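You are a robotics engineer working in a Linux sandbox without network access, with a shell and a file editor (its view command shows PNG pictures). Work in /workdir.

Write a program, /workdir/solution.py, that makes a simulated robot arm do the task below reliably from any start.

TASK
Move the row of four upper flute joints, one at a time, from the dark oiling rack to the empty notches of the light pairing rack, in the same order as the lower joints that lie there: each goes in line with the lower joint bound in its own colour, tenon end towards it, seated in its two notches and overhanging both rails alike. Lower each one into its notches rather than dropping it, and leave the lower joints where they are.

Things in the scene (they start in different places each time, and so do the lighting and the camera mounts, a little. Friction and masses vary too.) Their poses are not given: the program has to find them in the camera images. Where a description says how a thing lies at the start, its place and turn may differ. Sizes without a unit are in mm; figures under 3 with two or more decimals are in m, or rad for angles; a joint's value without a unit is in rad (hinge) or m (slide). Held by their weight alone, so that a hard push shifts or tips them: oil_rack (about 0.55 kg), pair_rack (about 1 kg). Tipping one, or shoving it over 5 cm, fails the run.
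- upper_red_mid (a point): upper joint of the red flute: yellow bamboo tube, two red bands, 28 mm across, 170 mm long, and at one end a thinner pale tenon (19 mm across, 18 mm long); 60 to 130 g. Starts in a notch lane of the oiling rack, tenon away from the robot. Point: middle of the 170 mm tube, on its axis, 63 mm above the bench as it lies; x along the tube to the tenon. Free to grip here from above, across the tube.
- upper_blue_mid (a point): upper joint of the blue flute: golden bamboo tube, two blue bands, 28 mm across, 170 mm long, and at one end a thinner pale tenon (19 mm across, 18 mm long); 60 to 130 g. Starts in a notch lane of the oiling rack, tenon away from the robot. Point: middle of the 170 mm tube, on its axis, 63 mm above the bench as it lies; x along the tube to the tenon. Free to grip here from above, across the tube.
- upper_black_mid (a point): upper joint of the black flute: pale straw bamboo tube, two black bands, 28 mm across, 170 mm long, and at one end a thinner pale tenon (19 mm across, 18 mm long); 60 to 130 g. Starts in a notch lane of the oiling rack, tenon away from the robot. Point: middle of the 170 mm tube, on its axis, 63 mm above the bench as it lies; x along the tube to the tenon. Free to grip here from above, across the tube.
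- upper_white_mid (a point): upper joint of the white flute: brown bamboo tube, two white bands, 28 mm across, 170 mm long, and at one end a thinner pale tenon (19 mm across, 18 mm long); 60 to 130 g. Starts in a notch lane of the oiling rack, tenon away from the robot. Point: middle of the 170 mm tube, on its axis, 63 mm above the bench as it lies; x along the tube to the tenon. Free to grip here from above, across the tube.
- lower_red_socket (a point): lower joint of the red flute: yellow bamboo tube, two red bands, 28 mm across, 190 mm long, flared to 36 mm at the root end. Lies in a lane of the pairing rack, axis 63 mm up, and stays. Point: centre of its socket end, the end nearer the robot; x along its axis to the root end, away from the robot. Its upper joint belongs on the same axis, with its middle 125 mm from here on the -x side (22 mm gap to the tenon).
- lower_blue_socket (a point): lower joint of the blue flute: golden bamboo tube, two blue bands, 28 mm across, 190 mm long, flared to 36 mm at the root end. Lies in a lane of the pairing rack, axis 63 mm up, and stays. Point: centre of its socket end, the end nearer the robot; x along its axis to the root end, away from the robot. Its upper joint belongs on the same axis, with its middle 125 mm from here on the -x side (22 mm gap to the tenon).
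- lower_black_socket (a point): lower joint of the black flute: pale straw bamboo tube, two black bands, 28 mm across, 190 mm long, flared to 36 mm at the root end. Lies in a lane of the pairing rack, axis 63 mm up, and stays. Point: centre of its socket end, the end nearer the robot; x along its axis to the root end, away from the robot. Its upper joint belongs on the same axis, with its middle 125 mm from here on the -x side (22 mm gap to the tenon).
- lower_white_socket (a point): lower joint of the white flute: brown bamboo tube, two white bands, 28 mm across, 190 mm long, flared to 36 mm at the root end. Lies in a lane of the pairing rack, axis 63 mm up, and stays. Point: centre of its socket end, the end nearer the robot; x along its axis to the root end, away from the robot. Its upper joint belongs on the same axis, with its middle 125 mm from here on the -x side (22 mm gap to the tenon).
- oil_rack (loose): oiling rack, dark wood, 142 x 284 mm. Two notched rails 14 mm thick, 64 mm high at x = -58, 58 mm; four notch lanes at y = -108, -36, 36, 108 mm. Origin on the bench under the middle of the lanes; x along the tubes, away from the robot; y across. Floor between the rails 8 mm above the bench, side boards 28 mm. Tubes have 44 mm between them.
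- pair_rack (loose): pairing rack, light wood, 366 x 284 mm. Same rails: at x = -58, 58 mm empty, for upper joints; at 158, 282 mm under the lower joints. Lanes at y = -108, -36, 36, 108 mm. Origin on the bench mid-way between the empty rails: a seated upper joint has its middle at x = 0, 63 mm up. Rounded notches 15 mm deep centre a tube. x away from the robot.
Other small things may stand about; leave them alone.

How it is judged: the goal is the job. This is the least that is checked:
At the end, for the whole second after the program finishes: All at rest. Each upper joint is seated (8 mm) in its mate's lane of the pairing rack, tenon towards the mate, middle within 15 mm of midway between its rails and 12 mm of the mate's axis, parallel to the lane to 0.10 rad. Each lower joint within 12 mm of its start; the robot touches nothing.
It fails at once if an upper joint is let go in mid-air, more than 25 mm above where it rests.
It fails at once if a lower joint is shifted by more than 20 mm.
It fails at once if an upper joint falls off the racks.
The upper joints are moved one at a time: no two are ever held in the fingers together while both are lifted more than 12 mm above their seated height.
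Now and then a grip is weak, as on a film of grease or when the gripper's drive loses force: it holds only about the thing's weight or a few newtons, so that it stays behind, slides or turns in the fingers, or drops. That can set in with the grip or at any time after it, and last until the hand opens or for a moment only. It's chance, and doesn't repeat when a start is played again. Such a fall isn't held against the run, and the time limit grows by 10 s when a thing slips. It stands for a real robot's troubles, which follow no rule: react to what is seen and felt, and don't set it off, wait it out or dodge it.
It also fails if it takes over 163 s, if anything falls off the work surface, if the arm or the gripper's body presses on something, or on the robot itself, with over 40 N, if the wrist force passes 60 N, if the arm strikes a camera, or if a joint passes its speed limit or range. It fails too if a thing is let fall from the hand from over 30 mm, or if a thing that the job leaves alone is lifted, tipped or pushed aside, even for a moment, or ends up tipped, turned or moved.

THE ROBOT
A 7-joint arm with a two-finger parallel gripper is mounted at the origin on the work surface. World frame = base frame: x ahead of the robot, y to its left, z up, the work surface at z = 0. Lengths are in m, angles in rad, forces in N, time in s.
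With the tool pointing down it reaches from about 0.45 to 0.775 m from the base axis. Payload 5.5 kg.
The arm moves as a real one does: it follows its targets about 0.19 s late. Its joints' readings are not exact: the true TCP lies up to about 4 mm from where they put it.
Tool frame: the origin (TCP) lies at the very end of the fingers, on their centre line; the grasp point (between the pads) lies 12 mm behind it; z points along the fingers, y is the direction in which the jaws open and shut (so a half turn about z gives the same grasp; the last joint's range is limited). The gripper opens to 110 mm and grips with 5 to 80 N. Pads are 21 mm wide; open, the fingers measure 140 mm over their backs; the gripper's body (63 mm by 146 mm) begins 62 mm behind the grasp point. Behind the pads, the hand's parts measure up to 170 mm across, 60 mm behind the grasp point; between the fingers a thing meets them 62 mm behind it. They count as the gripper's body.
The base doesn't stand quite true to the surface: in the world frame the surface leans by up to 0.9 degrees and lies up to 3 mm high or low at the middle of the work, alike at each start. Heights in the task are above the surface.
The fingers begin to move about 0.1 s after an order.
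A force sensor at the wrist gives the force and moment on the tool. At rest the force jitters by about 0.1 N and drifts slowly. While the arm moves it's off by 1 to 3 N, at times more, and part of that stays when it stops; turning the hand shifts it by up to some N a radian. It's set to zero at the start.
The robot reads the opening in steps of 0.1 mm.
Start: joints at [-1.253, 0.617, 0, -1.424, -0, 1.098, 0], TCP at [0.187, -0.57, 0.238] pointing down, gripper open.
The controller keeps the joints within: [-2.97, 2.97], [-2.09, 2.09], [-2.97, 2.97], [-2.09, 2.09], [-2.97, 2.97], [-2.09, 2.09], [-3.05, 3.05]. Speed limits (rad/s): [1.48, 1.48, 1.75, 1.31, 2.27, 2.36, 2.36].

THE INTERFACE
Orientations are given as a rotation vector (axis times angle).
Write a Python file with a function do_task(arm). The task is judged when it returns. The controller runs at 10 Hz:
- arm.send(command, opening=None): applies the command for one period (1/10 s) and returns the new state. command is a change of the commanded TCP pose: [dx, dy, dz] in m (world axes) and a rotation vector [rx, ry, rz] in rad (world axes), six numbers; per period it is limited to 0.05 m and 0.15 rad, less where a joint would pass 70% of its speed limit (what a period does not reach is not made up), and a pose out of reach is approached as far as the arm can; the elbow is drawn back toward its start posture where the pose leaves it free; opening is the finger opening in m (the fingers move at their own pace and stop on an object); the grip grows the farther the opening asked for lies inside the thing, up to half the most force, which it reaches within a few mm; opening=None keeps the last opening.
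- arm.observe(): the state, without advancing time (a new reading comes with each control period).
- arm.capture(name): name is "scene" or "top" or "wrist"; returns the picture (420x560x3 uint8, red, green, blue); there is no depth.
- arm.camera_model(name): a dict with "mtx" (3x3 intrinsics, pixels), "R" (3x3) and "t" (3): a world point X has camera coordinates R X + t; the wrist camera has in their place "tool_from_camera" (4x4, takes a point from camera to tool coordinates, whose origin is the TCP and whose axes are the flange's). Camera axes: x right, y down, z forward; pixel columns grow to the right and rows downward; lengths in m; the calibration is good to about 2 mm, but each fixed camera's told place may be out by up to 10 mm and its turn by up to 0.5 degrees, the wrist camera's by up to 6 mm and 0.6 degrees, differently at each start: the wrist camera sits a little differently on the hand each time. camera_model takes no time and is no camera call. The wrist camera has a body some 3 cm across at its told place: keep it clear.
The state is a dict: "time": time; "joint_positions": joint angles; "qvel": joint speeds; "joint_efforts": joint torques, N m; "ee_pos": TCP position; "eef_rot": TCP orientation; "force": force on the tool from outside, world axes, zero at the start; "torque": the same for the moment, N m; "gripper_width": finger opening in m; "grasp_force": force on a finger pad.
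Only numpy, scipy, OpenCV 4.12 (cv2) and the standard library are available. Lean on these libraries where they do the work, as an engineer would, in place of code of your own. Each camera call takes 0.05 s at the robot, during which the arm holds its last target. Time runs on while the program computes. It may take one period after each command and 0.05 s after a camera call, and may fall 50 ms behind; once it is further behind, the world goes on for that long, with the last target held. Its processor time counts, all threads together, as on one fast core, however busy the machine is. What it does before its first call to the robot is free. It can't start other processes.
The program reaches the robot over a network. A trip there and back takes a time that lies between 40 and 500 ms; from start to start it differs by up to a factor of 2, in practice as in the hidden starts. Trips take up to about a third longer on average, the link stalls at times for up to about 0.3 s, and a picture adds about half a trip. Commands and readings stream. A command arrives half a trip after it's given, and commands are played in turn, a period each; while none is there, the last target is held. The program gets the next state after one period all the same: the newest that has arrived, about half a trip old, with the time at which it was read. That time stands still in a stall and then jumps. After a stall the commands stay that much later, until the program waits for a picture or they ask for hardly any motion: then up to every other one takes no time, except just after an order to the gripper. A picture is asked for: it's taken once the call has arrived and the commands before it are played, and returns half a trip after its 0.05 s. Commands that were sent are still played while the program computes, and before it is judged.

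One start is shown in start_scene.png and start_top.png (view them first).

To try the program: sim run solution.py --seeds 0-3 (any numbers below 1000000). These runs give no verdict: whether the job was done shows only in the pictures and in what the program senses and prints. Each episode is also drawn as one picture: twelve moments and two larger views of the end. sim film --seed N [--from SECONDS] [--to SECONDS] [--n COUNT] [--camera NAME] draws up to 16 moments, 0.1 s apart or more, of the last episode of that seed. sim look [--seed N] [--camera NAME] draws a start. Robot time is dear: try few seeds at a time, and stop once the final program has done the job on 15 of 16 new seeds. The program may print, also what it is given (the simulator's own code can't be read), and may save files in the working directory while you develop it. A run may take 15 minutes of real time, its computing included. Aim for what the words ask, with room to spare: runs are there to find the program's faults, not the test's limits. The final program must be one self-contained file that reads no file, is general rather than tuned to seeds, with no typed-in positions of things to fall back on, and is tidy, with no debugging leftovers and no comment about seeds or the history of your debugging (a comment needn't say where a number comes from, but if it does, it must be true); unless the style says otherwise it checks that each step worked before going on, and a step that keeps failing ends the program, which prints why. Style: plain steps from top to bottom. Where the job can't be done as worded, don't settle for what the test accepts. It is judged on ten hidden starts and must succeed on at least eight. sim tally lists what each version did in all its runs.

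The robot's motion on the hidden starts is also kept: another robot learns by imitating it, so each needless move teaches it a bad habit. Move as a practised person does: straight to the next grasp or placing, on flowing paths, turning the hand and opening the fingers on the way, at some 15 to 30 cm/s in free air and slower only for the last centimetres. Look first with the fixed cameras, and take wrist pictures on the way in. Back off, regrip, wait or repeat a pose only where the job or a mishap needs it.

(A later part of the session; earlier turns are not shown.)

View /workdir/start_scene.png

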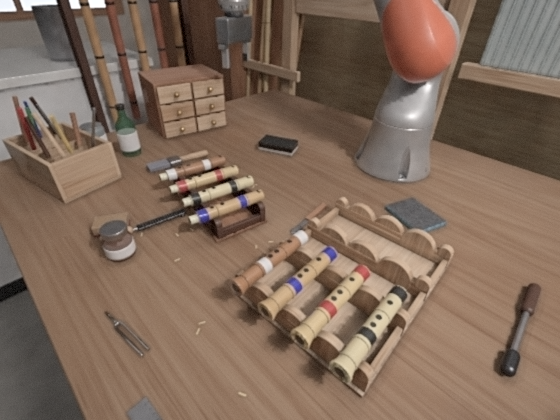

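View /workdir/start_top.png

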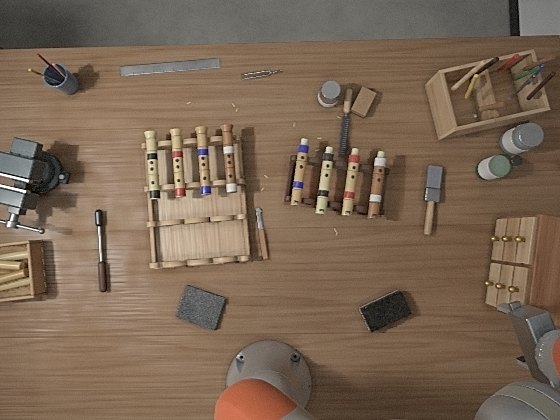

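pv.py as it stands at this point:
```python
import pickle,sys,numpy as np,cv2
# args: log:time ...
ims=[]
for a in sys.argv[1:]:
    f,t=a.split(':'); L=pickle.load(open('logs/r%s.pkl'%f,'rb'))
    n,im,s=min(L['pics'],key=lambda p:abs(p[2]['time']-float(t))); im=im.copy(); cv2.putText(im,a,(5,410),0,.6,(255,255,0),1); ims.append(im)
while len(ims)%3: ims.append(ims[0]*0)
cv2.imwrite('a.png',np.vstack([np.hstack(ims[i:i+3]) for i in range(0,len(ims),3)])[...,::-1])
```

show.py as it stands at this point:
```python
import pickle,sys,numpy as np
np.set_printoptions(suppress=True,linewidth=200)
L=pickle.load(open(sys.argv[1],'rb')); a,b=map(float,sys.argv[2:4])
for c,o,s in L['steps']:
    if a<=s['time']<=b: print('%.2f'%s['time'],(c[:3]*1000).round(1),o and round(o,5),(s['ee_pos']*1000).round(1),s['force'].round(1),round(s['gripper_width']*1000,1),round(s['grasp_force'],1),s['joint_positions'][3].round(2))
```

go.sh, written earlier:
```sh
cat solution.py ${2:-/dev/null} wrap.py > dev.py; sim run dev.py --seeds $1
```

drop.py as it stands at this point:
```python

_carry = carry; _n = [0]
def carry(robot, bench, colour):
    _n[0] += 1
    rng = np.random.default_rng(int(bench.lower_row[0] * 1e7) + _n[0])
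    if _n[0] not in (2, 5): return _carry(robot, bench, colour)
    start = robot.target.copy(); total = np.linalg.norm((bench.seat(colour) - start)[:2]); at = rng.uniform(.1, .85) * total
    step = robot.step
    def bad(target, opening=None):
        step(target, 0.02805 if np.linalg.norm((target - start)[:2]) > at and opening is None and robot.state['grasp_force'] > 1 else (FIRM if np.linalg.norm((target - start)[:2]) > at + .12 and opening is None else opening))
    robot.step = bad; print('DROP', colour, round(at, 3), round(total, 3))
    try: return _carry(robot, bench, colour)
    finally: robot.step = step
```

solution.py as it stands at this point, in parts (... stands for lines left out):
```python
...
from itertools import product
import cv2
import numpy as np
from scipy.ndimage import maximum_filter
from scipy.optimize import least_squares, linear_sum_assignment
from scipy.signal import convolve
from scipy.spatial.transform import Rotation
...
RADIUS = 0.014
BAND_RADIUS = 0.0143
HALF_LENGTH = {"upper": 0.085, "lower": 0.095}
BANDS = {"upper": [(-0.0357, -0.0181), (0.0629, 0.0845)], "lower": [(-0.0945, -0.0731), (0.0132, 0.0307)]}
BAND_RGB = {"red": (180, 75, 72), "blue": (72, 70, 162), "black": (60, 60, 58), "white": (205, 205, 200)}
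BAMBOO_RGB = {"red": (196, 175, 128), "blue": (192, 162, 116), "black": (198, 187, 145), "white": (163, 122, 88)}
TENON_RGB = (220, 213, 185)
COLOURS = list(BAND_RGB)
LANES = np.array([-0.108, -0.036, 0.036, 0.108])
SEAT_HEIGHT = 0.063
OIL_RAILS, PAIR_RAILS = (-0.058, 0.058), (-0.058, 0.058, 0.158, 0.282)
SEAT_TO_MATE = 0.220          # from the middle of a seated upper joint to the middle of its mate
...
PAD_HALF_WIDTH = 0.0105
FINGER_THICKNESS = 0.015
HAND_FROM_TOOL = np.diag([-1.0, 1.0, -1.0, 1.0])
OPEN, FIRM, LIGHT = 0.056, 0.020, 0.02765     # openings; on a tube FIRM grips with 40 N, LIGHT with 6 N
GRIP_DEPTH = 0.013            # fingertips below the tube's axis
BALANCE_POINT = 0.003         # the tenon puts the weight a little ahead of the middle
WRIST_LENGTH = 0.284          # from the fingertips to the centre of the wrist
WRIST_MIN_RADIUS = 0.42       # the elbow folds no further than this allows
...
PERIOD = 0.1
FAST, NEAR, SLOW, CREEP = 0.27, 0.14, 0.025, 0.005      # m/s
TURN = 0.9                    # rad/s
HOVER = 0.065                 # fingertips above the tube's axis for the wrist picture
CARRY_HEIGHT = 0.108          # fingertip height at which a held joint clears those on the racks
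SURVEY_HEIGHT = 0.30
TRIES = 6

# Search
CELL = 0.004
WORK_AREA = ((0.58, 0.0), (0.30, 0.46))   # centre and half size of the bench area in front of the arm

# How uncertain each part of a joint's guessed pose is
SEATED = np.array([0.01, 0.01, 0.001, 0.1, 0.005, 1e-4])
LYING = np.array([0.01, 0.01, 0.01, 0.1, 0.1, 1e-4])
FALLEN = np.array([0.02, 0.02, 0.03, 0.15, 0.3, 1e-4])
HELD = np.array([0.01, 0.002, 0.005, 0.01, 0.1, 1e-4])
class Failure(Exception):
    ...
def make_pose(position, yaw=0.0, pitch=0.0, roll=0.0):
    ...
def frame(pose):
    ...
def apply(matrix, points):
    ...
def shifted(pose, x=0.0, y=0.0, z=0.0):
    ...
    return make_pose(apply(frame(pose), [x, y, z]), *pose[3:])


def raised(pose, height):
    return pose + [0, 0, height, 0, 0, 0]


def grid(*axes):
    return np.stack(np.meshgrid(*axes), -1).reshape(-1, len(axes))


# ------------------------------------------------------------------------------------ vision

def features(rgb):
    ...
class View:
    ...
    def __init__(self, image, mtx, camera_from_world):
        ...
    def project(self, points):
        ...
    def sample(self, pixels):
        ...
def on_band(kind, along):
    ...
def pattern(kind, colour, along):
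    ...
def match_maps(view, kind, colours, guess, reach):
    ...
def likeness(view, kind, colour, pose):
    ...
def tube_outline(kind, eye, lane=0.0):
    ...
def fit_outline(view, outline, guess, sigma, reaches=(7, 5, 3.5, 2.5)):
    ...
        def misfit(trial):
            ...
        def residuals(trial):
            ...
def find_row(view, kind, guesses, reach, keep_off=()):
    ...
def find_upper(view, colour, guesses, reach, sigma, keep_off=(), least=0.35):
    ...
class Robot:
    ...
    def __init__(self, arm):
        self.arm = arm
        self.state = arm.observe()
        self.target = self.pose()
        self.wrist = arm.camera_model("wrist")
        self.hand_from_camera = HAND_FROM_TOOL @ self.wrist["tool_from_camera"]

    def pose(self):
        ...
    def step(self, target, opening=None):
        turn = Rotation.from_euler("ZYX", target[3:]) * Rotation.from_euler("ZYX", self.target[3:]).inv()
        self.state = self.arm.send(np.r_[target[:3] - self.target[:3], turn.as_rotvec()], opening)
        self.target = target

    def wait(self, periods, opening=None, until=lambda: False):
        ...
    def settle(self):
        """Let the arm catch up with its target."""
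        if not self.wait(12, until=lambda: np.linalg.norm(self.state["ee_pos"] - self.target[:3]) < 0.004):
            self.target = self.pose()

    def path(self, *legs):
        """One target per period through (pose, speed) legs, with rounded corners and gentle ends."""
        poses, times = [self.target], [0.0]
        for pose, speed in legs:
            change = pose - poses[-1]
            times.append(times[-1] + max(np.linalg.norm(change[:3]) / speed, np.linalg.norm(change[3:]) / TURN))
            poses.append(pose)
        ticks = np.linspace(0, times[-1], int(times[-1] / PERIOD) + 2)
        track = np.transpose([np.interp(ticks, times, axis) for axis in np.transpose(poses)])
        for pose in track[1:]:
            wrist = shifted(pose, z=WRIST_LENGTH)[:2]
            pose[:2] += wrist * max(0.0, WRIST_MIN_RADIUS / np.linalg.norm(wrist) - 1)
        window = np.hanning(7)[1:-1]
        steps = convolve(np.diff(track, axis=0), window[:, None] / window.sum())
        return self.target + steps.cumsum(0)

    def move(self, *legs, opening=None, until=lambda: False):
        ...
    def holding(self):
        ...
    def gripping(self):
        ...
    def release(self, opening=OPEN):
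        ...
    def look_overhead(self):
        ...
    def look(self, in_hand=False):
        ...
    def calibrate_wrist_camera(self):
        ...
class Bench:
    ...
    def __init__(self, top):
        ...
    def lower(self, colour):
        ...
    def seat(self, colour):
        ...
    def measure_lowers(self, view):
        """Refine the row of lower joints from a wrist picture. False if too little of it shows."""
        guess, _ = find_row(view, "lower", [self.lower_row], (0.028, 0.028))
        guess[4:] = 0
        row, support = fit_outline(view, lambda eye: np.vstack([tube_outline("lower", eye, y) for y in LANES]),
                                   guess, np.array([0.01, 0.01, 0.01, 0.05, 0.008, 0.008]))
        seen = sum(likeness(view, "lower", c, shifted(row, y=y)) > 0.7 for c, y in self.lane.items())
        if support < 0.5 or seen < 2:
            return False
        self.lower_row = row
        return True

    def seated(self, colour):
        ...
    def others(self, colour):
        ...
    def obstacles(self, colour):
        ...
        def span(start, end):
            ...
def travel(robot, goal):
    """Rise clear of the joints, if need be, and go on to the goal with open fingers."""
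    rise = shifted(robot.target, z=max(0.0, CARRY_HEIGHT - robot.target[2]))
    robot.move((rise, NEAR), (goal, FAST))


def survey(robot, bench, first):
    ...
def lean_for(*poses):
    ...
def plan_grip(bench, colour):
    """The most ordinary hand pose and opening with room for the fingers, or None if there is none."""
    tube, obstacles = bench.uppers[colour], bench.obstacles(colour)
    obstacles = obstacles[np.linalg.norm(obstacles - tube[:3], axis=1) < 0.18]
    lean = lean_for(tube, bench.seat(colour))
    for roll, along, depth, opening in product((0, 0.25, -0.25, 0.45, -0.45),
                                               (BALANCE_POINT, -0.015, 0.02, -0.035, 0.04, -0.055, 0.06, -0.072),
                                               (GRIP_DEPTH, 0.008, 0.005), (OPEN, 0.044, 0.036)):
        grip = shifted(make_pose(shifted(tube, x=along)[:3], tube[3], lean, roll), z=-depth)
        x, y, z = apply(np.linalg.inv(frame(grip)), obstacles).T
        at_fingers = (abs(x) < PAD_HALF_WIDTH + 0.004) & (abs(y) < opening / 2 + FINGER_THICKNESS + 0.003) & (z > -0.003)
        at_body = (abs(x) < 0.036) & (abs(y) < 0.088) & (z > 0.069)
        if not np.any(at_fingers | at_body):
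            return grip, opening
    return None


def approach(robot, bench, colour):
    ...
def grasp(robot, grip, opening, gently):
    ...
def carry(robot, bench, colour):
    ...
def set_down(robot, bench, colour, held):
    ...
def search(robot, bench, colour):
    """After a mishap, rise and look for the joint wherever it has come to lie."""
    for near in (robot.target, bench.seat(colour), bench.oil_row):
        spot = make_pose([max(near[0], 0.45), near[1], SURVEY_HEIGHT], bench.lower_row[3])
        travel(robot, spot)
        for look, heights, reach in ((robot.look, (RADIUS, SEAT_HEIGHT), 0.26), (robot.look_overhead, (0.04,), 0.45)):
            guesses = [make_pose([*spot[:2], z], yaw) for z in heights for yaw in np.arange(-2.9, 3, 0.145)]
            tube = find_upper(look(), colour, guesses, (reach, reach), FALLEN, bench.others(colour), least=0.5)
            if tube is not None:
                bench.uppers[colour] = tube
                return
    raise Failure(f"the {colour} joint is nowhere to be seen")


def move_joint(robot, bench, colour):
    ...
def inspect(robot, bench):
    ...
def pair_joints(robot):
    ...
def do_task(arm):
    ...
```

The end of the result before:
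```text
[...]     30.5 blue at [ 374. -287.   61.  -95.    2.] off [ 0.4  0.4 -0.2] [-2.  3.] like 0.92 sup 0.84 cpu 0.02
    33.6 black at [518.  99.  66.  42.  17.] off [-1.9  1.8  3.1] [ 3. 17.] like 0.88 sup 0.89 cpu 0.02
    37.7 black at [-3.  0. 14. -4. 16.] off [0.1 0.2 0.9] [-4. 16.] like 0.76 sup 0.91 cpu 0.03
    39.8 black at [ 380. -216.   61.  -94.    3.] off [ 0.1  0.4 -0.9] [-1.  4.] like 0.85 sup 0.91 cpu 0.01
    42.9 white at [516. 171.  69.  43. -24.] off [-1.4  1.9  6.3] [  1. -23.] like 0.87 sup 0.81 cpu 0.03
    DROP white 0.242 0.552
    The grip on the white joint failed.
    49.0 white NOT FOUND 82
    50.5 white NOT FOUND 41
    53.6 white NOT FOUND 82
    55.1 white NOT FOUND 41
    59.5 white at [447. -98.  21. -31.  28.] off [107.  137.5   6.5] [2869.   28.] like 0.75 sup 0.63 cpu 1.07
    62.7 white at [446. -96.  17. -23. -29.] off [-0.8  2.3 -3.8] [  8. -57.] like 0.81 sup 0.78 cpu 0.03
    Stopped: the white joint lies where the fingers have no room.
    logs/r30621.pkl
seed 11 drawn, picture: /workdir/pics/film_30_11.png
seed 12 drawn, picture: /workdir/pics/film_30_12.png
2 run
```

```bash
cd /workdir; python pv.py 30621:20.4 30621:23.3 30621:27.0 30621:49 30621:50.5 30621:53.6 30621:59.5 30621:62.7 10475:4.5; python show.py logs/r30621.pkl 16 18.5;  python show.py logs/r30621.pkl 27 30.5
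```

View /workdir/a.png

```text
16.07 [0.  0.  4.5] None [510.6  26.4  51.9] [-0.2 -1.2  1.4] 27.3 40.0 -1.79
16.17 [0.  0.  9.1] None [510.6  26.4  52.2] [ 0.2 -0.2 -0.7] 27.3 40.0 -1.79
16.27 [-0.  -0.1 12.4] None [510.6  26.4  53.5] [ 0.3 -0.4 -0.8] 27.3 40.0 -1.79
16.37 [-0.9 -2.2 12.4] None [510.5  26.4  57.5] [ 0.4 -0.4 -1.3] 27.3 40.0 -1.79
16.47 [-3.5 -8.3  8.9] None [510.6  26.4  64.9] [ 0.8 -0.5 -1.5] 27.3 40.0 -1.8
16.57 [ -7.  -16.3   4.4] None [510.5  26.   75.1] [ 0.9  1.3 -0.9] 27.3 40.0 -1.8
16.67 [ -9.5 -22.2   1.1] None [509.4  23.4  86. ] [ 0.9  0.8 -0.5] 27.3 40.0 -1.8
16.76 [-10.3 -24.1   0. ] None [506.8  17.   94.4] [0.5 0.6 0.5] 27.3 40.0 -1.81
16.86 [-10.3 -24.1   0. ] None [501.5   4.  100.6] [0.7 0.6 1.2] 27.3 40.0 -1.82
16.96 [-10.3 -24.1   0. ] None [493.8 -14.5 103.8] [0.8 1.  0.1] 27.3 40.0 -1.85
17.06 [-10.3 -24.1   0. ] None [484.7 -36.4 105.1] [ 0.4 -1.7  0.3] 27.3 40.0 -1.87
17.16 [-10.3 -24.1   0. ] None [474.9 -59.6 105.6] [ 0.3 -0.8 -1.3] 27.3 40.0 -1.89
17.27 [-10.3 -24.1   0. ] None [464.  -85.4 105.8] [ 0.7 -0.7 -1.2] 27.3 40.0 -1.91
17.37 [-10.3 -24.1   0. ] 0.02805 [ 453.7 -109.4  105.9] [ 0.6 -0.1 -0.7] 27.3 40.0 -1.93
17.46 [-10.3 -24.1   0. ] 0.02805 [ 444.3 -131.5  105.9] [-0.7 -1.   0.2] 27.3 40.0 -1.94
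17.57 [-10.3 -24.1   0. ] 0.02805 [ 433.2 -157.5  105.9] [ 1.1  0.1 -0. ] 27.9 4.0 -1.95
17.67 [ -9.5 -22.1   0. ] 0.02805 [ 422.9 -181.6  105.9] [-0.8 -0.7  0. ] 28.0 0.0 -1.95
17.77 [ -6.9 -16.1   0. ] None [ 412.6 -205.7  105.9] [-1.6 -1.3 -0.5] 28.1 0.0 -1.95
17.87 [-3.4 -8.   0. ] 0.02 [ 402.4 -229.3  105.9] [-1.1 -1.1  0.1] 28.1 0.0 -1.94
17.97 [-0.9 -2.   0. ] 0.02 [ 393. -251.  106.] [ 1.1 -1.8  1.8] 28.1 0.0 -1.93
18.35 [0. 0. 0.] 0.056 [ 377.  -286.3  105.9] [ 0.1 -0.9  0.2] 20.0 0.0 -1.91
18.43 [0. 0. 0.] 0.056 [ 376.6 -287.2  105.9] [ 0.  -0.7  0.4] 20.0 0.0 -1.91
27.10 [ 0.  -0.  -1.1] None [ 376.6 -286.4  160.3] [ 0.3 -0.3 -0.7] 27.3 40.0 -1.89
27.19 [ 0.1 -0.  -4.5] None [ 376.2 -287.3  160.3] [ 0.  -0.4 -0.3] 27.3 40.0 -1.89
27.30 [ 0.2 -0.  -9.1] None [ 376.  -287.7  160. ] [ 0.4 -0.6 -0.1] 27.3 40.0 -1.89
27.40 [  0.2  -0.  -12.5] None [ 376.  -287.8  158.3] [ 0.6 -0.4  0.2] 27.3 40.0 -1.89
27.49 [  0.3  -0.  -13.6] None [ 376.2 -287.9  154.3] [-0.1 -0.3  0.5] 27.3 40.0 -1.89
27.59 [  0.2  -0.  -13.3] None [ 376.3 -288.   146.5] [-1.2 -0.2  0.4] 27.3 40.0 -1.89
27.69 [  0.2  -0.  -11.7] None [ 376.6 -288.   135.9] [-0.6 -0.6 -0.4] 27.3 40.0 -1.9
27.80 [ 0.1 -0.  -8.5] None [ 376.8 -288.1  122.5] [-0.6 -0.4  0.2] 27.3 40.0 -1.9
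27.90 [ 0.1 -0.  -5.2] 0.02765 [ 377.  -288.1  110.1] [-1.1 -1.3 -0.6] 27.3 40.0 -1.9
27.95 [ 0. -0. -3.] 0.02765 [ 377.1 -288.1  104.2] [-0.8 -1.  -0.5] 27.3 40.0 -1.91
28.10 [ 0.   0.  -2.4] 0.02765 [ 377.2 -288.    90.1] [-0.2 -0.3 -1.2] 27.8 10.4 -1.91
28.19 [ 0.   0.  -2.4] 0.02765 [ 377.3 -288.    84.8] [ 0.1 -0.3 -1. ] 27.8 6.9 -1.91
28.29 [ 0.   0.  -2.4] 0.02765 [ 377.3 -288.    80.8] [ 0.4 -0.7 -0.3] 27.8 6.8 -1.91
28.40 [ 0.   0.  -2.4] 0.02765 [ 377.4 -288.    77.6] [ 1.2 -0.2  1.1] 27.8 6.8 -1.91
28.49 [ 0.   0.  -2.4] 0.02765 [ 377.4 -288.    75.1] [ 0.6 -0.1  1.1] 27.8 6.7 -1.91
28.60 [ 0.   0.  -2.4] 0.02765 [ 377.4 -288.    72.4] [1.2 0.  0.7] 27.8 6.7 -1.91
28.69 [ 0.   0.  -2.4] 0.02765 [ 377.4 -288.    70.2] [0.6 0.1 0.5] 27.8 6.6 -1.91
28.79 [ 0.   0.  -2.4] 0.02765 [ 377.4 -288.    67.7] [ 0.9 -0.2  0.9] 27.8 6.6 -1.91
28.90 [ 0.   0.  -2.4] 0.02765 [ 377.4 -288.    65.1] [ 0.4 -0.1  1. ] 27.8 6.6 -1.91
28.99 [ 0.   0.  -2.4] 0.02765 [ 377.4 -288.    62.8] [ 0.5 -0.6  0.8] 27.8 6.6 -1.91
29.09 [ 0.   0.  -2.4] 0.02765 [ 377.4 -288.    60.4] [ 0.7 -0.1  0.6] 27.8 6.5 -1.91
29.19 [ 0.   0.  -2.2] 0.02765 [ 377.4 -288.    58. ] [ 0.2 -0.9  0.7] 27.8 6.5 -1.91
29.29 [ 0.   0.  -1.6] 0.02765 [ 377.4 -288.    55.6] [ 0.9 -0.4  0.7] 27.8 6.5 -1.91
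29.40 [ 0.   0.  -0.8] 0.02765 [ 377.4 -288.    53. ] [ 0.3 -0.3  1.1] 27.8 6.5 -1.91
29.49 [ 0.   0.  -0.2] 0.02765 [ 377.4 -288.    50.9] [ 0.2 -0.5  0.6] 27.8 6.5 -1.91
29.60 [0. 0. 0.] None [ 377.4 -288.    48.9] [ 0.6 -0.1  0.6] 27.8 6.5 -1.91
29.70 [0. 0. 0.] None [ 377.4 -288.    47.6] [0.3 2.1 5.2] 27.8 6.6 -1.91
29.80 [0. 0. 0.] 0.056 [ 377.4 -287.8   47. ] [-0.2  4.6  9.9] 27.8 6.7 -1.9
29.89 [0. 0. 0.] 0.056 [ 377.4 -287.8   46.8] [-0.6  4.6 11.6] 27.8 6.6 -1.9
30.00 [0. 0. 0.] 0.056 [ 377.4 -287.8   46.6] [ 0.9 -1.2 -0.7] 29.4 0.0 -1.9
30.07 [0. 0. 0.] 0.056 [ 377.4 -288.    46.5] [ 0.3 -0.6 -0. ] 46.1 0.0 -1.9
30.19 [0. 0. 0.] None [ 377.3 -288.    46.4] [ 0.3 -0.4  0. ] 55.3 0.0 -1.9
```

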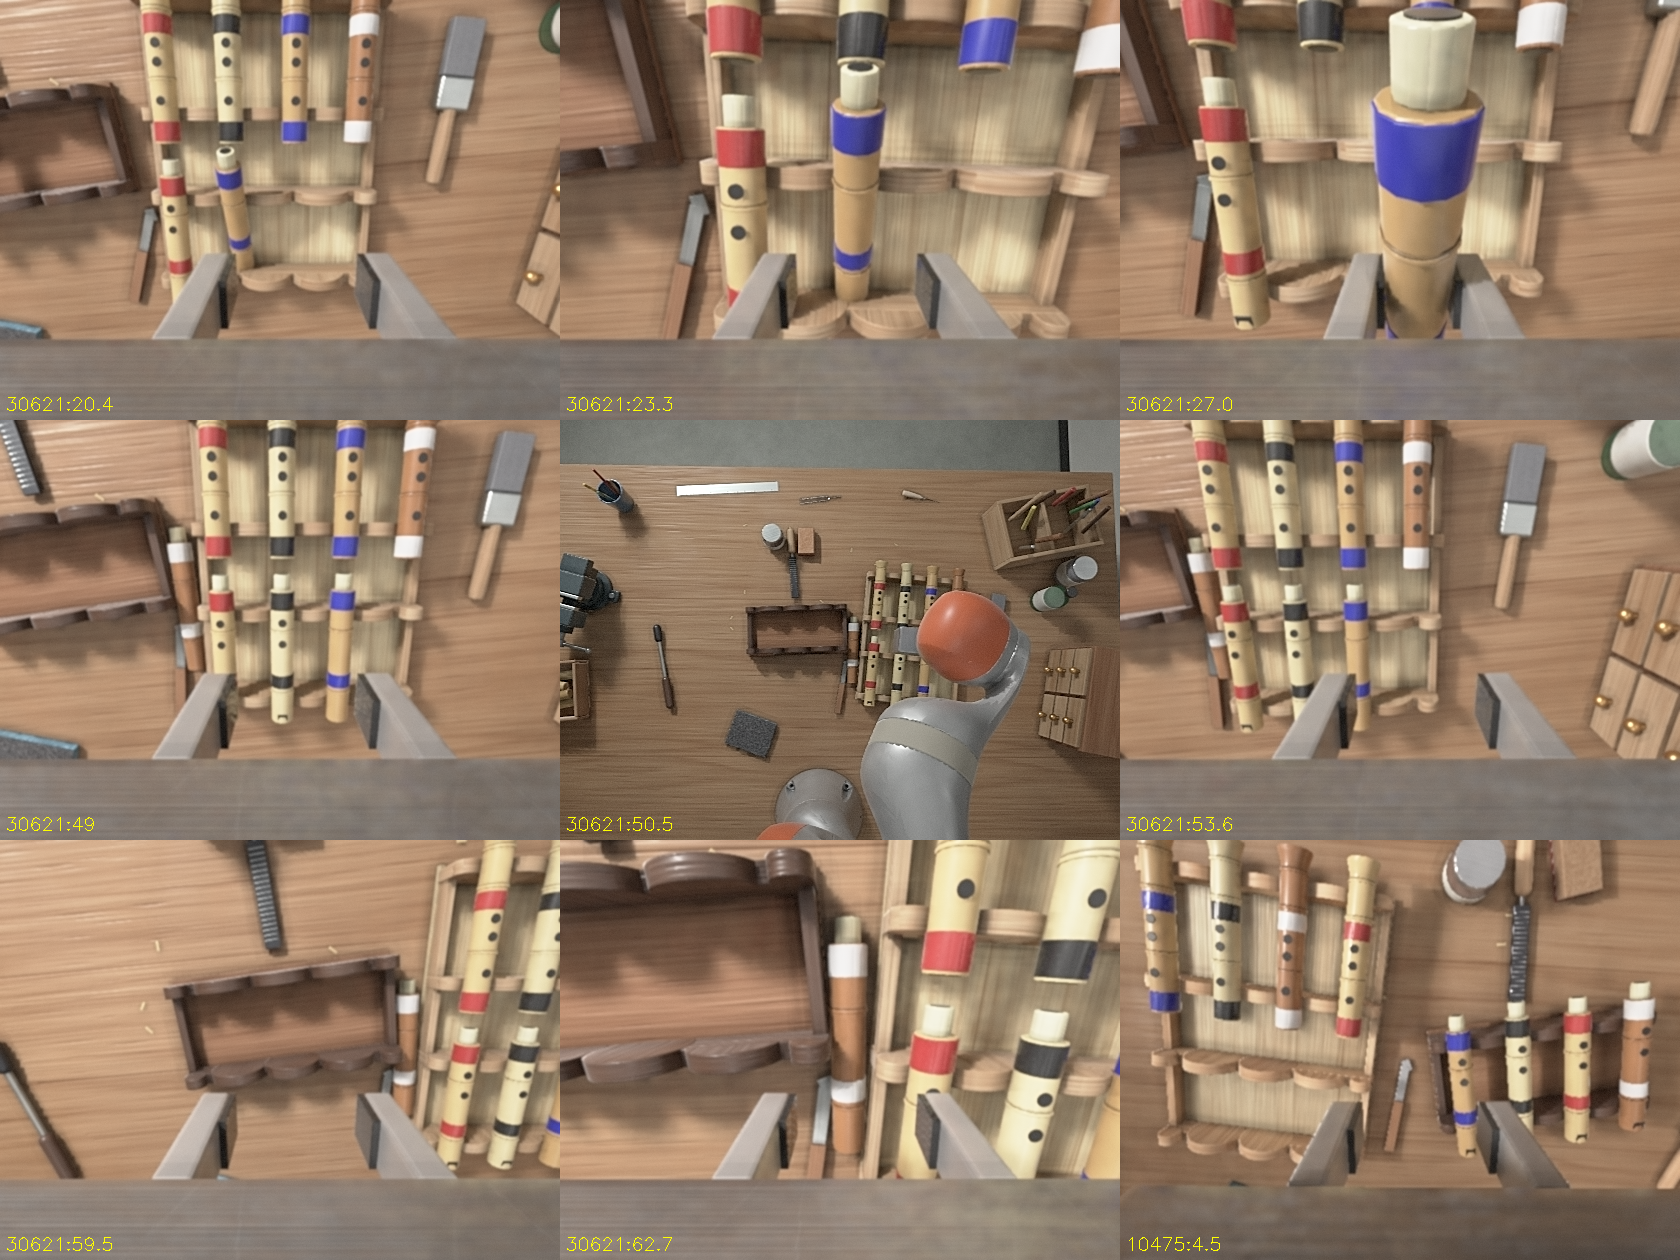

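```bash
cd /workdir; python - <<'E'
s=open('solution.py').read()
def rep(a,b):
    global s
    assert s.count(a)==1,a
    s=s.replace(a,b)
rep("shifted(row, y=y)) > 0.7","shifted(row, y=y)) > 0.45")
rep('''    for near in (robot.target, bench.seat(colour), bench.oil_row):
''','''    here, origin = robot.target, bench.uppers[colour]
    for near in ((here + origin) / 2, bench.seat(colour), bench.oil_row):
''')
rep("self.wait(12, until=lambda: np.linalg","self.wait(20, until=lambda: np.linalg")
rep("(0.30, 0.46))","(0.33, 0.50))")
open('solution.py','w').write(s)
E
sed -i 's/not in (2, 5)/not in (2, 4, 6)/; s/uniform(.1, .85)/uniform(.0, .6)/' drop.py
cat >> drop.py <<'E'
_mj = move_joint
def move_joint(robot, bench, colour):
    try: _mj(robot, bench, colour)
    except Failure as e: print('FAILED', e)
_pg = plan_grip
def plan_grip(bench, colour):
    r = _pg(bench, colour)
    if r is None or r[1] < OPEN or r[0][5] or r[0][2] < .04: print('PLAN', r)
    return r
def inspect(robot, bench):
    travel(robot, make_pose([.47, bench.lower_row[1], .25])); return []
E
sh go.sh 13-16 drop.py | grep -v ' at \[.*off \[ *-\?[0-3]\.[0-9]* *-\?[0-3]\.[0-9]* *-\?[0-4]\.'
```

```text
seed 13: ran (69.4 s, 3.16 s of it while the program computed)
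  peaks (forces smoothed over 0.04 s; joint_speed as a share of its limit): {'wrist_N': 14.12, 'joint_speed': 0.45}
  printed:
    lowers True [ 689.1 -231.5   64.7 -118.5   -8.8    4.7] [-5.9 -9.   1.6  1.2 -8.   4.7]
    DROP blue 0.067 0.178
    The grip on the blue joint failed.
    The grip on the blue joint failed.
    25.3 blue at [ 519.   75.   67. -205.  -25.] off [-20.8 -44.9  52.6] [2695.  -25.] like 0.90 sup 0.97 cpu 0.98
    DROP blue 0.104 0.178
    The grip on the blue joint failed.
    DROP black 0.118 0.394
    The grip on the black joint failed.
    46.6 black at [ 506.    5.   64. -203.   31.] off [-10.4 -23.6  50.1] [2697.   31.] like 0.81 sup 0.93 cpu 0.96
    59.1 white at [ 555.  216.   70. -204.  -26.] off [-0.7 -0.9  6.8] [ -1. -25.] like 0.88 sup 0.93 cpu 0.02
    All four upper joints are seated in line with their mates.
    logs/r13255.pkl
seed 14: ran (54.23 s, 3.57 s of it while the program computed)
  peaks (forces smoothed over 0.04 s; joint_speed as a share of its limit): {'wrist_N': 12.5, 'joint_speed': 0.5}
  printed:
    lowers False [ 719.1 -169.5   63.    56.6   -0.3    0. ] [0. 0. 0. 0. 0. 0.]
    lowers True [ 721.3 -182.7   64.2   49.7   -7.3    4.1] [  2.2 -13.3   1.2  -6.9  -7.    4.1]
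    DROP black 0.064 0.236
    The grip on the black joint failed.
    23.3 black at [493.  77.  65.  86.  15.] off [ -7.5 -43.5  51.4] [2986.   15.] like 0.74 sup 0.83 cpu 1.10
    DROP blue 0.199 0.38
    The grip on the blue joint failed.
    39.8 blue at [523. -34.  16.  24. -76.] off [-11.2  76.7   2.5] [2924.  -76.] like 0.91 sup 0.69 cpu 1.12
    PLAN None
    FAILED the blue joint lies where the fingers have no room
    45.1 white at [485. 295.  71.  85. -28.] off [4.4 2.  7.4] [ -4. -27.] like 0.84 sup 0.80 cpu 0.03
    All four upper joints are seated in line with their mates.
    logs/r40500.pkl
seed 15: ran (61.28 s, 2.26 s of it while the program computed)
  peaks (forces smoothed over 0.04 s; joint_speed as a share of its limit): {'wrist_N': 15.48, 'joint_speed': 0.36}
  printed:
    lowers True [681.9 165.1  67.9  84.4  -0.3  10.8] [ -2.1  -9.5   4.9 -10.1   0.3  10.8]
    DROP white 0.218 0.426
    The grip on the white joint failed.
    DROP black 0.047 0.352
    The grip on the black joint failed.
    DROP blue 0.161 0.493
    The grip on the blue joint failed.
    49.1 blue at [501. -90.  63.  -1.  30.] off [ -9.1 -23.3  48.8] [2899.   30.] like 0.92 sup 0.79 cpu 1.15
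    All four upper joints are seated in line with their mates.
    logs/r16435.pkl
seed 16: ran (74.23 s, 4.17 s of it while the program computed)
  peaks (forces smoothed over 0.04 s; joint_speed as a share of its limit): {'wrist_N': 10.02, 'joint_speed': 0.46}
  printed:
    lowers True [ 666.  -121.5   65.3   87.3   -0.6   -1.2] [ 7.2  4.   2.4  3.2 -0.7 -1.2]
    15.3 white at [ 490.  187.   69. -344.  -13.] off [-0.6 -0.   5.8] [  5. -13.] like 0.85 sup 0.95 cpu 0.02
    DROP white 0.151 0.365
    The grip on the white joint failed.
    21.5 white at [472.  50.  19.  28. -46.] off [ -8.9 -38.    5.5] [2928.  -46.] like 0.89 sup 0.92 cpu 0.96
    PLAN (array([0.4372, 0.0499, 0.0124, 0.0304, 0.    , 0.    ]), 0.044)
    36.4 blue at [ 504.  259.   69. -344.   11.] off [-1.2 -0.4  5.6] [ 6. 11.] like 0.91 sup 0.93 cpu 0.01
    DROP blue 0.03 0.368
    The grip on the blue joint failed.
    42.7 blue at [ 488.  187.   66. -343.   18.] off [-22.3 -67.6  52.1] [2557.   18.] like 0.91 sup 0.93 cpu 0.95
    55.1 red at [ 532.  325.   70. -344.   -1.] off [-0.9 -0.8  7.2] [ 7. -1.] like 0.87 sup 0.88 cpu 0.02
    DROP red 0.039 0.578
    The grip on the red joint failed.
    60.7 red at [ 518.  252.   69. -343.    7.] off [-11.3 -43.6  54.6] [2557.    7.] like 0.89 sup 0.86 cpu 0.99
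    All four upper joints are seated in line with their mates.
    logs/r08665.pkl
seed 13 drawn, picture: /workdir/pics/film_34_13.png
seed 14 drawn, picture: /workdir/pics/film_34_14.png
seed 15 drawn, picture: /workdir/pics/film_34_15.png
seed 16 drawn, picture: /workdir/pics/film_34_16.png
4 run
```

```bash
cd /workdir; python pv.py 40500:4 40500:39.8 40500:43 08665:21.5 08665:24.5 08665:31; python show.py logs/r08665.pkl 26.5 29.3; cat > t10.py <<'E'
import pickle,glob,numpy as np,solution as S
from solution import *
np.set_printoptions(suppress=True,linewidth=200,precision=2)
for f in sorted(glob.glob('logs/r*.pkl')):
    L=pickle.load(open(f,'rb')); P=L['pics']
    class A:
        i=-1
        def observe(s): return P[max(s.i,0)][2]
        def camera_model(s,n): return L[n]
        def capture(s,n): s.i+=1; return P[s.i][1]
    r=Robot(A()); r.settle=lambda:0; b=Bench(r.look_overhead()); r.calibrate_wrist_camera(); v=r.look()
    g,_=find_row(v,'lower',[b.lower_row],(.028,.028)); g[4:]=0
    row,sup=fit_outline(v,lambda e:np.vstack([tube_outline('lower',e,y) for y in LANES]),g,np.array([0.01, 0.01, 0.01, 0.05, 0.008, 0.008]))
    print(f,(g-b.lower_row)[:2]*1000,(row-g)[:4]*1000,row[4:]*1000,round(sup,2),np.array([likeness(v,'lower',c,shifted(row,y=y)) for c,y in b.lane.items()]))
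E
python t10.py
```

View /workdir/a.png

```text
26.59 [ 0.   0.  -0.5] 0.044 [437.2  50.   20.5] [1.5 1.7 0. ] 44.0 0.0 -2.0
26.68 [ 0.   0.  -0.5] 0.044 [437.2  49.9  20. ] [1.4 1.5 0.1] 44.0 0.0 -2.0
26.78 [ 0.   0.  -0.5] 0.044 [437.2  49.9  19.5] [1.8 1.5 0.3] 44.0 0.0 -2.0
26.89 [ 0.   0.  -0.5] 0.044 [437.2  49.9  19. ] [2.2 1.5 0.5] 44.0 0.0 -2.0
26.99 [ 0.   0.  -0.5] 0.044 [437.2  49.9  18.5] [1.8 1.2 0.4] 44.0 0.0 -2.0
27.09 [ 0.   0.  -0.5] 0.044 [437.2  49.9  18. ] [1.8 1.3 0.2] 44.0 0.0 -2.0
27.19 [ 0.   0.  -0.5] 0.044 [437.2  49.9  17.5] [1.5 1.3 0.4] 44.0 0.0 -2.0
27.29 [ 0.   0.  -0.5] 0.044 [437.2  49.9  17. ] [1.3 1.3 0.3] 44.0 0.0 -2.0
27.39 [ 0.   0.  -0.5] 0.044 [437.2  49.9  16.5] [1.4 1.3 0.2] 44.0 0.0 -2.0
27.48 [ 0.   0.  -0.5] 0.044 [437.2  49.9  16.1] [1.7 1.3 0.1] 44.0 0.0 -2.0
27.58 [ 0.   0.  -0.5] 0.044 [437.2  49.9  15.6] [1.5 1.3 0.2] 44.0 0.0 -2.0
27.68 [ 0.   0.  -0.5] 0.044 [437.2  49.9  15.1] [1.5 1.3 0.1] 44.0 0.0 -2.0
27.79 [ 0.   0.  -0.4] 0.044 [437.2  49.9  14.6] [1.9 1.2 0.2] 44.0 0.0 -2.0
27.88 [ 0.   0.  -0.3] 0.044 [437.2  49.9  14.1] [1.9 1.3 0.5] 44.0 0.0 -2.0
27.99 [ 0.   0.  -0.2] 0.044 [437.2  49.9  13.6] [1.5 1.2 0. ] 44.0 0.0 -2.0
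28.08 [ 0.  0. -0.] 0.044 [437.2  49.9  13.2] [ 1.8  1.2 -0.1] 44.0 0.0 -2.0
28.18 [0. 0. 0.] None [437.2  49.9  12.9] [1.6 1.1 0.1] 44.0 0.0 -2.0
28.28 [0. 0. 0.] 0.02 [437.2  49.9  12.6] [1.5 1.5 0.1] 44.0 0.0 -2.0
28.38 [0. 0. 0.] 0.02 [437.2  49.9  12.5] [1.6 1.3 0.2] 44.0 0.0 -2.0
28.49 [0. 0. 0.] 0.02 [437.2  49.9  12.4] [1.5 1.2 0.2] 41.0 0.0 -2.0
28.58 [0. 0. 0.] 0.02 [437.2  49.9  12.4] [1.4 1.2 0.5] 27.3 40.0 -2.0
28.68 [0.  0.  1.1] None [437.2  49.9  12.4] [1.4 1.3 0.7] 27.3 40.0 -2.0
28.79 [0.  0.  4.5] None [437.2  49.9  12.4] [1.4 1.2 0.8] 27.3 40.0 -2.0
28.88 [0.  0.  9.1] None [437.2  49.9  12.5] [ 1.4  1.1 -0.6] 27.3 40.0 -2.0
28.99 [ 0.   0.  12.5] None [437.1  49.9  13.6] [ 1.6  1.1 -1.2] 27.3 40.0 -2.0
29.09 [ 0.   0.  13.6] None [437.1  49.9  17.1] [ 0.7  1.2 -1.4] 27.3 40.0 -2.0
29.18 [ 0.   0.  13.6] None [437.1  49.9  23.2] [ 1.4  1.4 -0.5] 27.3 40.0 -2.0
29.28 [ 0.   0.  13.6] None [437.2  50.   33. ] [ 2.1  2.5 -0.8] 27.3 40.0 -2.0
logs/r05741.pkl [  8.59 -15.69] [-0.65 -1.74  4.63  1.15] [-1.58 11.36] 0.8 [0.93 0.89 0.89 0.75]
logs/r08665.pkl [7.3  8.64] [-0.11 -4.69  2.43  3.17] [-0.64 -1.2 ] 0.84 [0.85 0.87 0.92 0.89]
logs/r10475.pkl [11.95 -1.05] [-1.16 -2.95  3.87  2.41] [-5.85  0.38] 0.82 [0.63 0.57 0.38 0.66]
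logs/r11338.pkl [-7.57 -4.77] [ 1.17 -1.95  2.21  4.41] [-9.59  1.03] 0.89 [0.87 0.82 0.86 0.9 ]
logs/r13255.pkl [-4.93 -7.46] [-0.94 -1.5   1.55  1.25] [-8.78  4.69] 0.89 [0.91 0.78 0.88 0.93]
logs/r16435.pkl [-2.23 -8.25] [  0.09  -1.24   4.93 -10.13] [-0.25 10.77] 0.86 [0.84 0.76 0.82 0.66]
logs/r18669.pkl [ 3.56 -4.4 ] [0.73 0.95 5.96 7.77] [-4.95  7.88] 0.83 [0.86 0.79 0.75 0.87]
logs/r23058.pkl [4.   0.18] [ 0.49 -3.27  1.32  6.47] [-3.38  2.49] 0.84 [0.82 0.84 0.91 0.88]
logs/r23565.pkl [-3.35  8.29] [ 1.4  -4.86 -0.4  -3.53] [-1.49  5.83] 0.87 [0.84 0.85 0.91 0.89]
logs/r27379.pkl [0. 0.] [ 1.41 -2.9   1.73  1.15] [-2.99  1.6 ] 0.9 [0.73 0.82 0.91 0.88]
logs/r30076.pkl [-7.79 -4.4 ] [-0.27  0.27  7.5   5.45] [-6.63 15.63] 0.86 [0.93 0.82 0.76 0.76]
logs/r30621.pkl [ 3.6  -4.36] [-1.87 -5.61 -1.38  1.51] [-0.84  7.35] 0.88 [0.86 0.9  0.8  0.89]
logs/r40500.pkl [ 2.22 -3.88] [ 0.37  4.55 -2.58 -7.71] [-6.99 -0.6 ] 0.4 [0.   0.57 0.   0.42]
logs/r41566.pkl [-11.85  -8.23] [ 1.51  1.94  4.6  -0.31] [-6.37 10.82] 0.84 [0.87 0.74 0.84 0.73]
logs/r46392.pkl [ 3.   -0.09] [ 0.51 -1.84  6.06 -9.53] [-4.62  3.57] 0.91 [0.79 0.84 0.69 0.63]
logs/r49229.pkl [ 2.99 -0.26] [-0.52 -4.16 -0.69  8.32] [-1.09  8.78] 0.85 [0.86 0.9  0.86 0.84]
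logs/r56935.pkl [-4.    0.13] [1.3  0.29 4.23 2.2 ] [-5.46  8.47] 0.86 [0.89 0.83 0.8  0.86]
```

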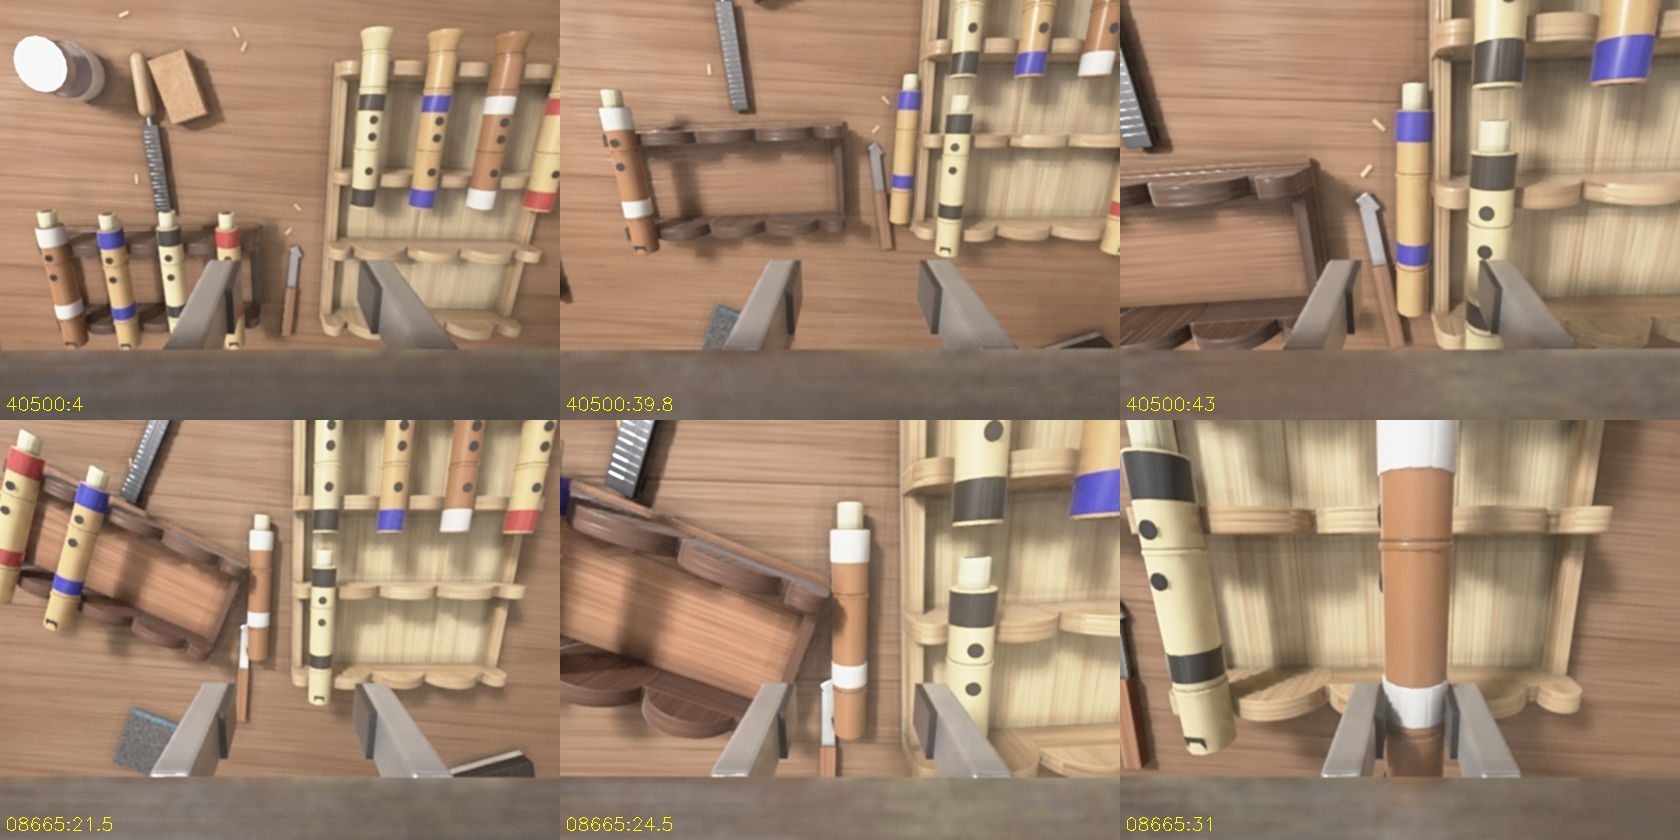

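```bash
cd /workdir; python - <<'E'
s=open('solution.py').read()
def rep(a,b):
    global s
    assert s.count(a)==1,a
    s=s.replace(a,b)
rep('''        guess[4:] = 0
        row, support = fit_outline(view, lambda eye: np.vstack([tube_outline("lower", eye, y) for y in LANES]),
                                   guess, np.array([0.01, 0.01, 0.01, 0.05, 0.008, 0.008]))
''','''        fits = [fit_outline(view, lambda eye: np.vstack([tube_outline("lower", eye, y) for y in LANES]),
                            shifted(make_pose(guess[:3], guess[3]), y=aside), ROW) for aside in (-0.006, 0, 0.006)]
        row, support = max(fits, key=lambda fit: fit[1])
''')
rep("if support < 0.5 or seen < 2","if support < 0.65 or seen < 2")
rep('''HELD = np''','''ROW = np.array([0.01, 0.01, 0.01, 0.05, 0.008, 0.008])
HELD = np''')
rep('''    for roll, along, depth, opening in product((0, 0.25, -0.25, 0.45, -0.45),
                                               (BALANCE_POINT, -0.015, 0.02, -0.035, 0.04, -0.055, 0.06, -0.072),
                                               (GRIP_DEPTH, 0.008, 0.005), (OPEN, 0.044, 0.036)):
''','''    rolls, depths, openings = (0, 0.25, -0.25, 0.45, -0.45), (GRIP_DEPTH, 0.008, 0.005), (OPEN, 0.044, 0.036)
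    alongs = (BALANCE_POINT, -0.015, 0.02, -0.035, 0.035)     # all let the fingers pass between the rails
    for roll, along, depth, opening in product(rolls, alongs, depths, openings):
''')
rep("if not np.any(at_fingers | at_body):","if not np.any(at_fingers | at_body) and np.allclose(within_reach(grip), grip, atol=0.001):")
rep('''        track = np.transpose([np.interp(ticks, times, axis) for axis in np.transpose(poses)])
        for pose in track[1:]:
            wrist = shifted(pose, z=WRIST_LENGTH)[:2]
            pose[:2] += wrist * max(0.0, WRIST_MIN_RADIUS / np.linalg.norm(wrist) - 1)
''','''        track = np.transpose([np.interp(ticks, times, axis) for axis in np.transpose(poses)])
        track[1:] = [within_reach(pose) for pose in track[1:]]
''')
rep('''def grid(*axes)''','''def within_reach(hand):
    """The hand's pose, pushed away from the base if the arm cannot fold that far."""
    wrist = shifted(hand, z=WRIST_LENGTH)[:2]
    return hand + make_pose([*wrist * max(0.0, WRIST_MIN_RADIUS / np.linalg.norm(wrist) - 1), 0])


def grid(*axes)''')
rep('''    robot.move((rise, NEAR), (goal, FAST))
''','''    for target in robot.path((rise, NEAR), (goal, FAST)):
        robot.step(target, OPEN if target[2] > CARRY_HEIGHT else None)
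''')
rep('''        self.state = self.arm.send(np.r_[target[:3] - self.target[:3], turn.as_rotvec()], opening)
        self.target = target
''','''        command = np.r_[target[:3] - self.target[:3], turn.as_rotvec()]
        self.state = self.arm.send(command, None if opening == self.opening else opening)
        self.target, self.opening = target, opening or self.opening
''')
rep("        self.target = self.pose()\n        self.wrist","        self.target, self.opening = self.pose(), None\n        self.wrist")
open('solution.py','w').write(s)
E
cat > lean.py <<'E'

_carry = carry; _n = [0]; _first = []
def carry(robot, bench, colour):
    _n[0] += 1
    if not _first: _first.append(colour)
    if colour == _first[0] or _n[0] > 50: return _carry(robot, bench, colour)
    _n[0] = 100
    side = -np.sign(bench.lane[_first[0]]); p = shifted(bench.seat(_first[0]), y=side * .026, z=.004); p[4:] = robot.target[4:]
    robot.move((raised(robot.target, .06), NEAR), (raised(p, .045), FAST), (p, .06)); robot.settle()
    robot.wait(3, .031); robot.move((raised(p, .04), .06)); print('LEANED', colour)
    return None
_pg = plan_grip
def plan_grip(bench, colour):
    r = _pg(bench, colour); print('PLAN', r); return r
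E
sh go.sh 14,17 lean.py | grep -v ' at \[.*off \[ *-\?[0-3]\.[0-9]* *-\?[0-3]\.[0-9]* *-\?[0-4]\.'
```

```text
seed 14: stopped at 21.42 s: the force at the wrist passed 60 N (21.42 s, 1.07 s of it while the program computed)
  peaks (forces smoothed over 0.04 s; joint_speed as a share of its limit): {'wrist_N': 63.26, 'joint_speed': 0.54}
  printed:
    lowers True [ 722.5 -182.    64.    50.4   -4.4    2.9] [  3.4 -12.5   1.   -6.3  -4.1   2.9]
    PLAN (array([0.4987, 0.0773, 0.0529, 0.085 , 0.    , 0.    ]), 0.056)
    PLAN (array([0.4959, 0.1499, 0.0538, 0.0836, 0.    , 0.    ]), 0.056)
    logs/r40500.pkl
seed 17: stopped at 23.27 s: the force at the wrist passed 60 N (23.27 s, 1.08 s of it while the program computed)
  peaks (forces smoothed over 0.04 s; joint_speed as a share of its limit): {'wrist_N': 65.64, 'joint_speed': 0.35}
  printed:
    lowers True [658.5 227.2  69.3  27.7  -5.5   5.9] [ 11.  -12.5   6.2  -1.4  -5.    5.9]
    PLAN (array([ 0.5467, -0.1412,  0.0521, -0.1517,  0.    ,  0.    ]), 0.056)
    11.8 white at [ -2.  -0.   7.   8. -90.] off [ 1.  -0.3 -5.9] [  8. -90.] like 0.75 sup 0.80 cpu 0.03
    PLAN (array([ 0.5379, -0.2128,  0.049 , -0.1513,  0.    ,  0.    ]), 0.056)
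    logs/r10388.pkl
seed 14 drawn, picture: /workdir/pics/film_36_14.png
seed 17 drawn, picture: /workdir/pics/film_36_17.png
2 run
```

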